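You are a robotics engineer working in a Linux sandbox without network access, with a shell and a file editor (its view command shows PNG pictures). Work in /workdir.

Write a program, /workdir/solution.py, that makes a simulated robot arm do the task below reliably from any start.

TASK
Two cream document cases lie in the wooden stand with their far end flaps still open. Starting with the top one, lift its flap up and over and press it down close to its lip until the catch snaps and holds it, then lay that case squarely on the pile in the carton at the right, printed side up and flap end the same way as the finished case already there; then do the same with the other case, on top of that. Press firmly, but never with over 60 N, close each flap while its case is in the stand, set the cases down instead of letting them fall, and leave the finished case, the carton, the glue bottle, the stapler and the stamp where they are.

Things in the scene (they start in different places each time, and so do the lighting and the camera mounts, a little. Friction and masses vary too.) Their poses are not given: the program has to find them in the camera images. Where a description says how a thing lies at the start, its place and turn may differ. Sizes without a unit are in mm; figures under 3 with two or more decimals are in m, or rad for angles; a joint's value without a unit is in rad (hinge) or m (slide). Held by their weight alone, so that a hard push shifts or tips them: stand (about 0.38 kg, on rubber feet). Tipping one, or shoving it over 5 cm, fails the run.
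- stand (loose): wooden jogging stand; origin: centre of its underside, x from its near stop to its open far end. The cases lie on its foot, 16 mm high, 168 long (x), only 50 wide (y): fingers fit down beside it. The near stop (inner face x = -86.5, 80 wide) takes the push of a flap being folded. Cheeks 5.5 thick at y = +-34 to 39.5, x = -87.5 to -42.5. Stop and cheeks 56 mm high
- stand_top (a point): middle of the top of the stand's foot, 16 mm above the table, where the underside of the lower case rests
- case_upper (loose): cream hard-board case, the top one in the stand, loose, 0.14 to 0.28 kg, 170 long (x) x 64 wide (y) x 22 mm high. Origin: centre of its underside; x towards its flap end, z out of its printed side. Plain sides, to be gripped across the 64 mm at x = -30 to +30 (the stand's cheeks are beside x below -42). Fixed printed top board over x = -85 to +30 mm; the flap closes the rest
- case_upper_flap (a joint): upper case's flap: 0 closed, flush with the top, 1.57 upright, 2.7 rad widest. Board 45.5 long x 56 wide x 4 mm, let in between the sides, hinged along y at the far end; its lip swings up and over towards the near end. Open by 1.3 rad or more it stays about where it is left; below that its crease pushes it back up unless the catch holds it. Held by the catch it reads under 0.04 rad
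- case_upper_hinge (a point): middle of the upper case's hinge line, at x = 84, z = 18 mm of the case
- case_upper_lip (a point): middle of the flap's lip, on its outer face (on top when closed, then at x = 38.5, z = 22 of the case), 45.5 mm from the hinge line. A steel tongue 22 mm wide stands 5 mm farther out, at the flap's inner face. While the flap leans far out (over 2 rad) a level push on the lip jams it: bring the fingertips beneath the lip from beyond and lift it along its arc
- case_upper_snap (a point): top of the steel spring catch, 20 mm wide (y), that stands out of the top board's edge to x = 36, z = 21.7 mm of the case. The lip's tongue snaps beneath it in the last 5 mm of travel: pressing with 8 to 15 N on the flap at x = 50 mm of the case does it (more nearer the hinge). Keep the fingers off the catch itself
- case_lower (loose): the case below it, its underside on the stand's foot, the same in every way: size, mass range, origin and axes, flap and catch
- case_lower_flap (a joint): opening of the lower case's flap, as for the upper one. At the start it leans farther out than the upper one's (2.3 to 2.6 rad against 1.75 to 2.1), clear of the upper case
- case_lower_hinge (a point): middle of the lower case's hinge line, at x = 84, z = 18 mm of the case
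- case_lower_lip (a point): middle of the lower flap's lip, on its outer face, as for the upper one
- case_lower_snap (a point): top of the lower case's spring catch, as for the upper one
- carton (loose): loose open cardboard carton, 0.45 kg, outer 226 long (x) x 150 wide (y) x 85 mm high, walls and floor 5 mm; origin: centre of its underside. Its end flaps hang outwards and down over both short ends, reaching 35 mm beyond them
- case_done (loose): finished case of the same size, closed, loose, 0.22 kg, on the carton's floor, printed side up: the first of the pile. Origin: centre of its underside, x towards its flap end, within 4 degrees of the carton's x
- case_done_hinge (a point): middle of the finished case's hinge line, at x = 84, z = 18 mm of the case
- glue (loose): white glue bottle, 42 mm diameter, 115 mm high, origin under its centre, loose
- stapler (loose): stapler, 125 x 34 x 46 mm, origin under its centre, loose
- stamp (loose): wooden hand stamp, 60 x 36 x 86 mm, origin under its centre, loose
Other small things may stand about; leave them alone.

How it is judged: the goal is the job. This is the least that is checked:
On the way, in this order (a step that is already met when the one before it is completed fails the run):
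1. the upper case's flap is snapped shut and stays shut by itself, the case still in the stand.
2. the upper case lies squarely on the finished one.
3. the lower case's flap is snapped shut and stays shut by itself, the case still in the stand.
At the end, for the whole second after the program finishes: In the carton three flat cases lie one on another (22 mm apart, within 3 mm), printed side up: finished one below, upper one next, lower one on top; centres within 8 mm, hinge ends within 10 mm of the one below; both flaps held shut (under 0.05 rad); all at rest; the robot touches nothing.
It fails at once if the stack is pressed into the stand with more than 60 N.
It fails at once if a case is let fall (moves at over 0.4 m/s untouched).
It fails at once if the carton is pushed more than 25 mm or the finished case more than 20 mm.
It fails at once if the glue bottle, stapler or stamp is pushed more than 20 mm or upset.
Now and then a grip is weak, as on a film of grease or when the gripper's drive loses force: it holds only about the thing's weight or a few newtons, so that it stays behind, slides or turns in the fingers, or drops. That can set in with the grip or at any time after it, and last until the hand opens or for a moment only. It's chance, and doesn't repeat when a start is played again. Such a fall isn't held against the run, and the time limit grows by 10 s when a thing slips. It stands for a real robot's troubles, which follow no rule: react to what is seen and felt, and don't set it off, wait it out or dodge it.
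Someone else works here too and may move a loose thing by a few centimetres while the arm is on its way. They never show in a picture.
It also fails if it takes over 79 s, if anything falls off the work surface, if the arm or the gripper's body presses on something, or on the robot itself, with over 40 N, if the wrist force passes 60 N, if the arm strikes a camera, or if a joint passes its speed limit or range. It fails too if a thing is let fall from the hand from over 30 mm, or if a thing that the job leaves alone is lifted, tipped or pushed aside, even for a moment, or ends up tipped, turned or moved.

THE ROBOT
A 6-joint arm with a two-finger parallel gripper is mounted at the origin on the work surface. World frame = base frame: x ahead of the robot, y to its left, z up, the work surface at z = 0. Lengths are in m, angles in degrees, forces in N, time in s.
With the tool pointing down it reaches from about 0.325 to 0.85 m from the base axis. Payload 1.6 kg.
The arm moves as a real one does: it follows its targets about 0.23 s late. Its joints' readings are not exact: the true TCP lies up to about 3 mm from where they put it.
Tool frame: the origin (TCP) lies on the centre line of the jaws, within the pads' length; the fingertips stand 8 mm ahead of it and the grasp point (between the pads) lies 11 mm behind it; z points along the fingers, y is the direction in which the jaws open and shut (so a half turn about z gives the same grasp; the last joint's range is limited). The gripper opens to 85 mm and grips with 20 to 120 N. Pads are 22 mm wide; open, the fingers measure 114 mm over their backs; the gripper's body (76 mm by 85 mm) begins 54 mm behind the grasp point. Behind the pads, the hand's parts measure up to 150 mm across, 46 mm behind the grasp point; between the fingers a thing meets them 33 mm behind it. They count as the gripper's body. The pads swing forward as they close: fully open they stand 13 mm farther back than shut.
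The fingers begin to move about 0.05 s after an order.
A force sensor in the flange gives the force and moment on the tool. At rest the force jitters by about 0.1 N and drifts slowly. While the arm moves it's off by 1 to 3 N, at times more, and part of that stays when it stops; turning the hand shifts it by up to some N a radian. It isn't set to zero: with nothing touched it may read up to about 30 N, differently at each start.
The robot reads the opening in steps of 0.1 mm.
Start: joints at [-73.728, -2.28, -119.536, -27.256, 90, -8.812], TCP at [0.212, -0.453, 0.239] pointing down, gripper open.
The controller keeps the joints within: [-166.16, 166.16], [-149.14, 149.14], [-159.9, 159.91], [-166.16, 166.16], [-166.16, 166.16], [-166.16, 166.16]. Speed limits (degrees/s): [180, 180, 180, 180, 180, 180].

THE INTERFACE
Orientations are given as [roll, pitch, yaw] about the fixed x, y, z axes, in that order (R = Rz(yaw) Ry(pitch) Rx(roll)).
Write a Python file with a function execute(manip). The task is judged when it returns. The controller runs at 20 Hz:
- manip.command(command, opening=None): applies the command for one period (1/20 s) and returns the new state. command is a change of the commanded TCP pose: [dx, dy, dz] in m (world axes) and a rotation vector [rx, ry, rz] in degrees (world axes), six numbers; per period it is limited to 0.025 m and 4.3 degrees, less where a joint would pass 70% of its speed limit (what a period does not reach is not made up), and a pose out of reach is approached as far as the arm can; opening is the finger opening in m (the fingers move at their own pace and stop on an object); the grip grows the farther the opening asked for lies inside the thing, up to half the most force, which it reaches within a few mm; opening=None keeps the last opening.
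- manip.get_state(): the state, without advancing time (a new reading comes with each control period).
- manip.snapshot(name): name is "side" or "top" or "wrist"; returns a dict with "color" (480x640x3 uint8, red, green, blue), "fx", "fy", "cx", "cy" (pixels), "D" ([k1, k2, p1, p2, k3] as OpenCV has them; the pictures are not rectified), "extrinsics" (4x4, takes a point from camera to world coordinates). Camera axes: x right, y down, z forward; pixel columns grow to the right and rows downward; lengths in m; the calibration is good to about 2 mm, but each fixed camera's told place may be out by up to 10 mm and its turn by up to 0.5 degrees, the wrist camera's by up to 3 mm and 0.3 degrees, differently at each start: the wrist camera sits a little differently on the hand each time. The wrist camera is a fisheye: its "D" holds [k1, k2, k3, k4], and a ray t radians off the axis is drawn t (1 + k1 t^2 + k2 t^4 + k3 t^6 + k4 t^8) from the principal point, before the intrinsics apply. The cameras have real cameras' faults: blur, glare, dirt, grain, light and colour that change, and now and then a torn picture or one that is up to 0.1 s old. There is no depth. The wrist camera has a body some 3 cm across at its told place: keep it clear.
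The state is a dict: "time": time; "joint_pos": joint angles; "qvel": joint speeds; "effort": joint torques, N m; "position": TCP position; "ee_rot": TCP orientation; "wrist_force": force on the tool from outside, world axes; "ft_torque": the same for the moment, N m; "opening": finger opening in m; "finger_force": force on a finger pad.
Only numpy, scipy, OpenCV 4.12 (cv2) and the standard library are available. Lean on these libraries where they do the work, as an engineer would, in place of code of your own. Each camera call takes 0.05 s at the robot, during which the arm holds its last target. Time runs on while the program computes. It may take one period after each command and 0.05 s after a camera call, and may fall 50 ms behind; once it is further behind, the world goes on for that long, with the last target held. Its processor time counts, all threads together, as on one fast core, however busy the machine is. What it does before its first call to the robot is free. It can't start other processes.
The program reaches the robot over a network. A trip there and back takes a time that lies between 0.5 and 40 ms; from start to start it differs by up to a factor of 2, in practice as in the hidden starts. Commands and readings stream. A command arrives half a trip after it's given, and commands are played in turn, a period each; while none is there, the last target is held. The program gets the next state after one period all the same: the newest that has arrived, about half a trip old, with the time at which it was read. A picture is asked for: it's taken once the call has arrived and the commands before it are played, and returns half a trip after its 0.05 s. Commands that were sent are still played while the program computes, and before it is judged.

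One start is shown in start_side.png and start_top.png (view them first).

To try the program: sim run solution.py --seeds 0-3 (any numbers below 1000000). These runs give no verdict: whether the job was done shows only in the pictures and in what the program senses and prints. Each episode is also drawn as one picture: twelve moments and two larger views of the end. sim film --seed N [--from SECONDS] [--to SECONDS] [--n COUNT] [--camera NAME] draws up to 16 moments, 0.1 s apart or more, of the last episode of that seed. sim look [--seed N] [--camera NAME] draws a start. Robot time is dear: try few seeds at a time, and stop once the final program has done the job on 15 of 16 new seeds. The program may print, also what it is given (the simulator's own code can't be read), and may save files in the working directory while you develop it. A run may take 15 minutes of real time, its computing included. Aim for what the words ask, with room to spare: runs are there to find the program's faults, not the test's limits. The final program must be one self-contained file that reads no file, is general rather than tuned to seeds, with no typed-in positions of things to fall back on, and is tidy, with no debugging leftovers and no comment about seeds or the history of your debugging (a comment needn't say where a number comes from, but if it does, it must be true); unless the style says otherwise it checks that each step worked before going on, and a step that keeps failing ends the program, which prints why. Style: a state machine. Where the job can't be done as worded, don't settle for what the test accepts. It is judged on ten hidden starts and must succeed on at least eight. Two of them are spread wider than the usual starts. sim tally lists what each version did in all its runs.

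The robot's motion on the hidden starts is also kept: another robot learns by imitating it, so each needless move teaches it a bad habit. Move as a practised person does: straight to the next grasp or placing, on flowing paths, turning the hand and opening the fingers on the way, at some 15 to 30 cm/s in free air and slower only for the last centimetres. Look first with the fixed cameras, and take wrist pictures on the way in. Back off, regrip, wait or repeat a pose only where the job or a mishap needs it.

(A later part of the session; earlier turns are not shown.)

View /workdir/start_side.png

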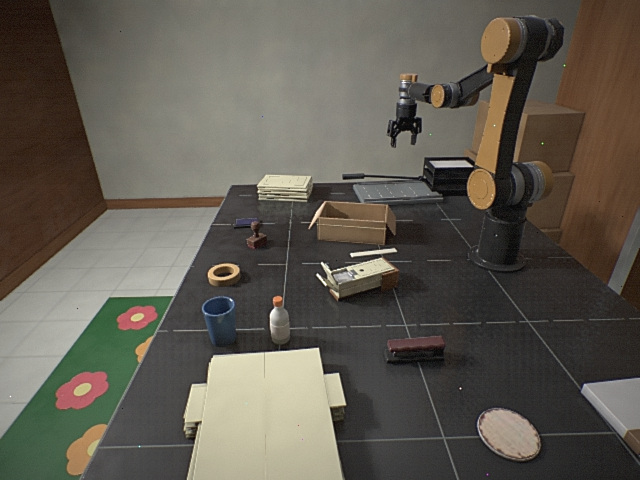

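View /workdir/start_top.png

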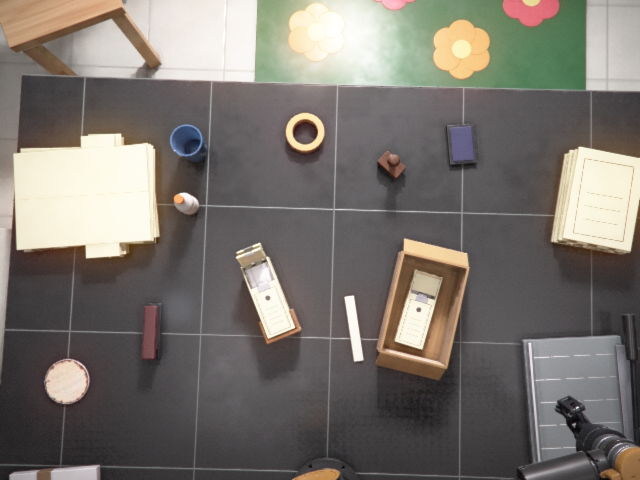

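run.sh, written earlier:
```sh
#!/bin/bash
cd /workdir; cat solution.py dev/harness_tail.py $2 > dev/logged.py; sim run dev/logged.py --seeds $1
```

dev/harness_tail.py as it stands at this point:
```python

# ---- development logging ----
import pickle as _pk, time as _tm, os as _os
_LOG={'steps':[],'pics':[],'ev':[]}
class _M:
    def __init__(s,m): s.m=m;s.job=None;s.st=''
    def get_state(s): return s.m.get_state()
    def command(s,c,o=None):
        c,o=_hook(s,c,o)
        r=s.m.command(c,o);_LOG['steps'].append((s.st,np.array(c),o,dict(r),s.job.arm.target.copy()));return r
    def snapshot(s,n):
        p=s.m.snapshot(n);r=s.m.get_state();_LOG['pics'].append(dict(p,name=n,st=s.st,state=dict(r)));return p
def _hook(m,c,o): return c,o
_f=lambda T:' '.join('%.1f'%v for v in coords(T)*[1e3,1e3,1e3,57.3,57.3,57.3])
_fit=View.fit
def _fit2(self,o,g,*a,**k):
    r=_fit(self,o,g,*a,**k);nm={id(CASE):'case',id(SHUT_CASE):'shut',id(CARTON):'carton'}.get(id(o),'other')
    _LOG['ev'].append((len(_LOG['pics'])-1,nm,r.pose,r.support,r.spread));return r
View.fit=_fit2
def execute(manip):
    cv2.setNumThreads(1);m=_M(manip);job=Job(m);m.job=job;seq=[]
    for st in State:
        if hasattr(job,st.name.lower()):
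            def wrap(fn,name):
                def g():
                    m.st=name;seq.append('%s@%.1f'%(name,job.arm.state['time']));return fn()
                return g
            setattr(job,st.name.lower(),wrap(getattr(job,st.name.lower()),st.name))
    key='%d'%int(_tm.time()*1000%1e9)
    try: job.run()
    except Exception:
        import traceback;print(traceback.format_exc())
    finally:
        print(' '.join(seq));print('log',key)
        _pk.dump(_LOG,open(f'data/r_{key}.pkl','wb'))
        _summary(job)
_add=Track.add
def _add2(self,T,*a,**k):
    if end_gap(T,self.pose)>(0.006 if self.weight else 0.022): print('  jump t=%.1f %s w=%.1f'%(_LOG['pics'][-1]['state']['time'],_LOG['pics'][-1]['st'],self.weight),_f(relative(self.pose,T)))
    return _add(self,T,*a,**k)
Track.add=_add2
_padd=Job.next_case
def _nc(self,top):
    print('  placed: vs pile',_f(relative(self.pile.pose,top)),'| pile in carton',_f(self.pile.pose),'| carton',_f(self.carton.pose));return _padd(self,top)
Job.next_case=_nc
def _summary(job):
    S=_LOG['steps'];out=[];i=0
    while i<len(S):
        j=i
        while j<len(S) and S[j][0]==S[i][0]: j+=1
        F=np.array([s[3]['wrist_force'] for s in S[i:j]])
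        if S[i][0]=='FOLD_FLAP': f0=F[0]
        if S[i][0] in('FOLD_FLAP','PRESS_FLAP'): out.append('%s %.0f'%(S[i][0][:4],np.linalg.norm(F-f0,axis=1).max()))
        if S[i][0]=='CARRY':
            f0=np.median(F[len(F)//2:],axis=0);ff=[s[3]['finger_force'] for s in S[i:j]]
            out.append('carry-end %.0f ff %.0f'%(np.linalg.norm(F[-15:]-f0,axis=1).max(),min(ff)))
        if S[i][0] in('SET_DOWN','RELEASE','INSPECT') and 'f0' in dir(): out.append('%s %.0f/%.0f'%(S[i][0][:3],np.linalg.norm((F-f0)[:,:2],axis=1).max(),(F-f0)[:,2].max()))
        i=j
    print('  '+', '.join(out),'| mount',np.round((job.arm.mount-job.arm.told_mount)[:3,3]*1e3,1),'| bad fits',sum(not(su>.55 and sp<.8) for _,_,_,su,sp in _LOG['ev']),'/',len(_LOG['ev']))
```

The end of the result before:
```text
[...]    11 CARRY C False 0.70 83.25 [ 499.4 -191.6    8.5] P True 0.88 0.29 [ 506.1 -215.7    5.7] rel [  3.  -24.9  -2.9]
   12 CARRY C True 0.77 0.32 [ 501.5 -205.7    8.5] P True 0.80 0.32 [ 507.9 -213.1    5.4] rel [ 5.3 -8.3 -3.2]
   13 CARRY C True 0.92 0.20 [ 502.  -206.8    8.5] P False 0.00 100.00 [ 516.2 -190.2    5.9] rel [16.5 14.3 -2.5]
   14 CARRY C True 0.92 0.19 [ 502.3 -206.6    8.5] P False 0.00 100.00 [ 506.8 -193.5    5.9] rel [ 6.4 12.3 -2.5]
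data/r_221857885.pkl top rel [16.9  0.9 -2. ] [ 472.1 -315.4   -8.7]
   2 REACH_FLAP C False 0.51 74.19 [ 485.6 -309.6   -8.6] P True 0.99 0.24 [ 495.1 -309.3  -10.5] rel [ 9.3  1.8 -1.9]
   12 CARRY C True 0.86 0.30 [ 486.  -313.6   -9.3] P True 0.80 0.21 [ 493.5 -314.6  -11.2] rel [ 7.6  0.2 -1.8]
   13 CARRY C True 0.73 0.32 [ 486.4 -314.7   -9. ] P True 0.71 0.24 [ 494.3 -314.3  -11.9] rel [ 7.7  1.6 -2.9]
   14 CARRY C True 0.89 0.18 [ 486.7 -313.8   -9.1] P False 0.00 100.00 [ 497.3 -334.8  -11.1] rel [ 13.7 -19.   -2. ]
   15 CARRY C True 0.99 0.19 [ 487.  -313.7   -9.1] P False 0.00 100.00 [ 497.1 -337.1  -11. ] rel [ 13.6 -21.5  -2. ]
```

```bash
cd /workdir; python3 - <<'E'
p='dev/harness_tail.py';s=open(p).read()
s=s.replace("""    print('  placed: vs pile'""","""    z=CARTON_FLOOR+self.placed*CASE_HEIGHT
    d=[relative(level(T),self.carton.pose@top) for i,nm,T,su,sp in _LOG['ev'] if nm=='shut' and i>1 and su>.65 and sp<.4 and abs(T[2,3]-z)<.008 and end_gap(T,self.pile_top)<.015 and _LOG['pics'][i]['st']!='GRIP']
    print('  direct',len(d),np.round(np.median([coords(q)[[0,1,5]] for q in d],axis=0)*[1e3,1e3,57.3],1) if d else '',end='')
    print('  placed: vs pile'""")
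open(p,'w').write(s)
E
dev/run.sh 6,28,4,2
```

```text
seed 6: ran (26.56 s, 0.15 s of it while the program computed)
  peaks (forces smoothed over 0.04 s; joint_speed as a share of its limit): {'wrist_N': 24.28, 'joint_speed': 0.21}
  printed:
      jump t=9.5 CARRY w=1.7 19.4 -0.2 -3.6 -0.0 0.0 0.1
      jump t=9.9 CARRY w=0.1 19.0 -2.2 -3.0 0.0 -0.0 0.1
      jump t=9.9 CARRY w=1.0 -19.1 1.8 3.7 0.0 0.0 -0.5
      direct 4 [-0.1  1.4 -0.8]  placed: vs pile 0.1 0.5 20.2 0.0 0.0 -0.2 | pile in carton 7.7 0.2 6.7 -0.0 0.0 -3.0 | carton 463.7 -186.5 -1.7 -0.0 0.0 -15.7
      direct 3 [ 0.3  1.1 -0.4]  placed: vs pile 0.6 0.7 21.8 0.0 -0.0 -0.1 | pile in carton 7.5 1.2 27.7 -0.0 0.0 -3.3 | carton 463.6 -186.4 -1.7 -0.0 0.0 -15.7
    Done: both cases are shut and lie squarely on the pile.
    SURVEY@0.0 REACH_FLAP@0.0 FOLD_FLAP@3.7 PRESS_FLAP@4.9 REACH_CASE@6.6 GRIP@8.2 CARRY@8.7 SET_DOWN@10.9 RELEASE@12.1 INSPECT@12.2 REACH_FLAP@13.1 FOLD_FLAP@15.4 PRESS_FLAP@16.9 REACH_CASE@18.5 GRIP@20.0 CARRY@20.5 SET_DOWN@22.9 RELEASE@24.0 INSPECT@24.2
    log 222085416
      FOLD 3, PRES 23, carry-end 2 ff 64, SET 2/9, REL 2/12, INS 2/2, FOLD 5, PRES 25, carry-end 2 ff 64, SET 1/9, REL 1/12, INS 2/3 | mount [ 0.   0.  -3.3] | bad fits 2 / 48
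seed 28: ran (32.42 s, 0.08 s of it while the program computed)
  peaks (forces smoothed over 0.04 s; joint_speed as a share of its limit): {'wrist_N': 24.18, 'joint_speed': 0.23}
  printed:
    9.7 s: the grip is weak; trying again
    11.0 s: the carried case met something; trying again
      direct 2 [-1.5  1.1 -0.5]  placed: vs pile 0.5 2.8 20.0 0.0 0.0 -0.2 | pile in carton 2.2 -10.1 6.8 0.0 0.0 -1.1 | carton 431.6 -262.6 -1.3 -0.0 0.0 14.6
      direct 2 [ 0.3  1.  -0.2]  placed: vs pile 0.5 0.7 22.3 0.0 0.0 -0.1 | pile in carton 2.7 -7.3 26.9 0.0 0.0 -1.4 | carton 431.6 -262.5 -1.2 -0.0 0.0 14.7
    Done: both cases are shut and lie squarely on the pile.
    SURVEY@0.0 REACH_FLAP@0.0 FOLD_FLAP@4.5 PRESS_FLAP@5.7 REACH_CASE@7.6 GRIP@9.1 CARRY@9.6 REGRIP@9.7 GRIP@10.0 CARRY@10.4 CARRY@11.0 SET_DOWN@14.3 RELEASE@15.5 INSPECT@15.6 REACH_FLAP@16.4 FOLD_FLAP@20.0 PRESS_FLAP@21.5 REACH_CASE@23.2 GRIP@24.8 CARRY@25.3 SET_DOWN@28.9 RELEASE@30.0 INSPECT@30.2
    log 222089121
      FOLD 4, PRES 24, carry-end 0 ff 18, carry-end 2 ff 63, SET 1/8, REL 2/11, INS 2/3, FOLD 4, PRES 25, carry-end 6 ff 47, SET 2/8, REL 2/8, INS 1/3 | mount [ 0.  -2.1 -0.1] | bad fits 4 / 49
seed 4: ran (35.88 s, 0.28 s of it while the program computed)
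  peaks (forces smoothed over 0.04 s; joint_speed as a share of its limit): {'wrist_N': 23.0, 'joint_speed': 0.3}
  printed:
      jump t=10.6 CARRY w=0.1 5.5 2.7 0.1 -0.0 -0.0 -0.0
      jump t=10.8 CARRY w=0.2 -6.1 0.0 1.5 -0.0 0.0 0.2
      jump t=11.5 CARRY w=0.6 -6.1 -0.2 -0.9 -0.0 0.0 -0.4
      jump t=14.0 INSPECT w=0.6 6.7 -0.1 0.7 -0.0 -0.0 0.4
    14.8 s: the case does not lie squarely on the pile; trying again
      direct 3 [-2.1 -0.7 -0.1]  placed: vs pile -0.0 0.4 24.2 0.0 0.0 -0.0 | pile in carton -10.0 0.7 3.4 0.0 -0.0 2.8 | carton 545.1 -229.3 -2.0 -0.0 0.0 8.9
      direct 12 [ 3.2 -1.2 -0.1]  placed: vs pile -1.4 0.6 24.2 0.0 -0.0 -0.1 | pile in carton -9.7 -0.1 25.4 0.0 -0.0 2.5 | carton 543.5 -229.4 -1.7 -0.0 0.0 8.9
    Done: both cases are shut and lie squarely on the pile.
    SURVEY@0.0 REACH_FLAP@0.0 FOLD_FLAP@4.0 PRESS_FLAP@5.2 REACH_CASE@7.1 GRIP@8.6 CARRY@9.1 SET_DOWN@11.8 RELEASE@13.0 INSPECT@13.1 FIND_CASE@14.8 REACH_CASE@15.0 GRIP@16.6 CARRY@17.0 SET_DOWN@19.2 RELEASE@20.4 INSPECT@20.5 REACH_FLAP@21.4 FOLD_FLAP@24.1 PRESS_FLAP@25.7 REACH_CASE@27.4 GRIP@29.0 CARRY@29.5 SET_DOWN@32.2 RELEASE@33.4 INSPECT@33.5
    log 222089117
      FOLD 4, PRES 23, carry-end 2 ff 65, SET 2/10, REL 2/12, INS 2/3, carry-end 1 ff 65, SET 2/10, REL 2/12, INS 1/3, FOLD 4, PRES 23, carry-end 5 ff 65, SET 1/9, REL 1/11, INS 2/3 | mount [ 0.  -0.8  0.9] | bad fits 3 / 73
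seed 2: ran (30.17 s, 0.17 s of it while the program computed)
  peaks (forces smoothed over 0.04 s; joint_speed as a share of its limit): {'wrist_N': 24.95, 'joint_speed': 0.25}
  printed:
      jump t=11.5 CARRY w=0.1 0.5 13.7 -0.1 0.0 -0.0 0.0
      jump t=11.7 CARRY w=0.1 0.1 15.4 1.7 -0.0 -0.0 -0.0
      jump t=11.7 CARRY w=0.6 0.7 -14.9 -0.3 0.0 -0.0 -0.1
      direct 2 [ 0.5 -1.9 -0.1]  placed: vs pile -0.4 0.6 22.8 -0.0 0.0 -0.0 | pile in carton -1.7 -7.4 4.6 0.0 0.0 -0.2 | carton 478.2 -188.2 -1.4 -0.0 0.0 24.0
      direct 4 [ 1.  -0.1 -0.1]  placed: vs pile 0.3 0.6 22.6 0.0 -0.0 0.0 | pile in carton -1.4 -7.3 27.1 0.0 0.0 -0.3 | carton 478.3 -188.1 -1.5 -0.0 0.0 24.0
    Done: both cases are shut and lie squarely on the pile.
    SURVEY@0.0 REACH_FLAP@0.0 FOLD_FLAP@4.6 PRESS_FLAP@5.8 REACH_CASE@7.5 GRIP@9.0 CARRY@9.5 SET_DOWN@12.7 RELEASE@13.9 INSPECT@14.1 REACH_FLAP@14.9 FOLD_FLAP@18.1 PRESS_FLAP@19.7 REACH_CASE@21.2 GRIP@22.7 CARRY@23.2 SET_DOWN@26.5 RELEASE@27.7 INSPECT@27.9
    log 222088827
      FOLD 3, PRES 23, carry-end 6 ff 64, SET 2/10, REL 3/13, INS 1/3, FOLD 3, PRES 24, carry-end 8 ff 64, SET 3/11, REL 3/13, INS 1/3 | mount [ 0.  -0.3 -1. ] | bad fits 0 / 49
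seed 2 drawn, picture: /workdir/pics/film_14_2.png
seed 4 drawn, picture: /workdir/pics/film_14_4.png
seed 6 drawn, picture: /workdir/pics/film_14_6.png
seed 28 drawn, picture: /workdir/pics/film_14_28.png
4 run
```

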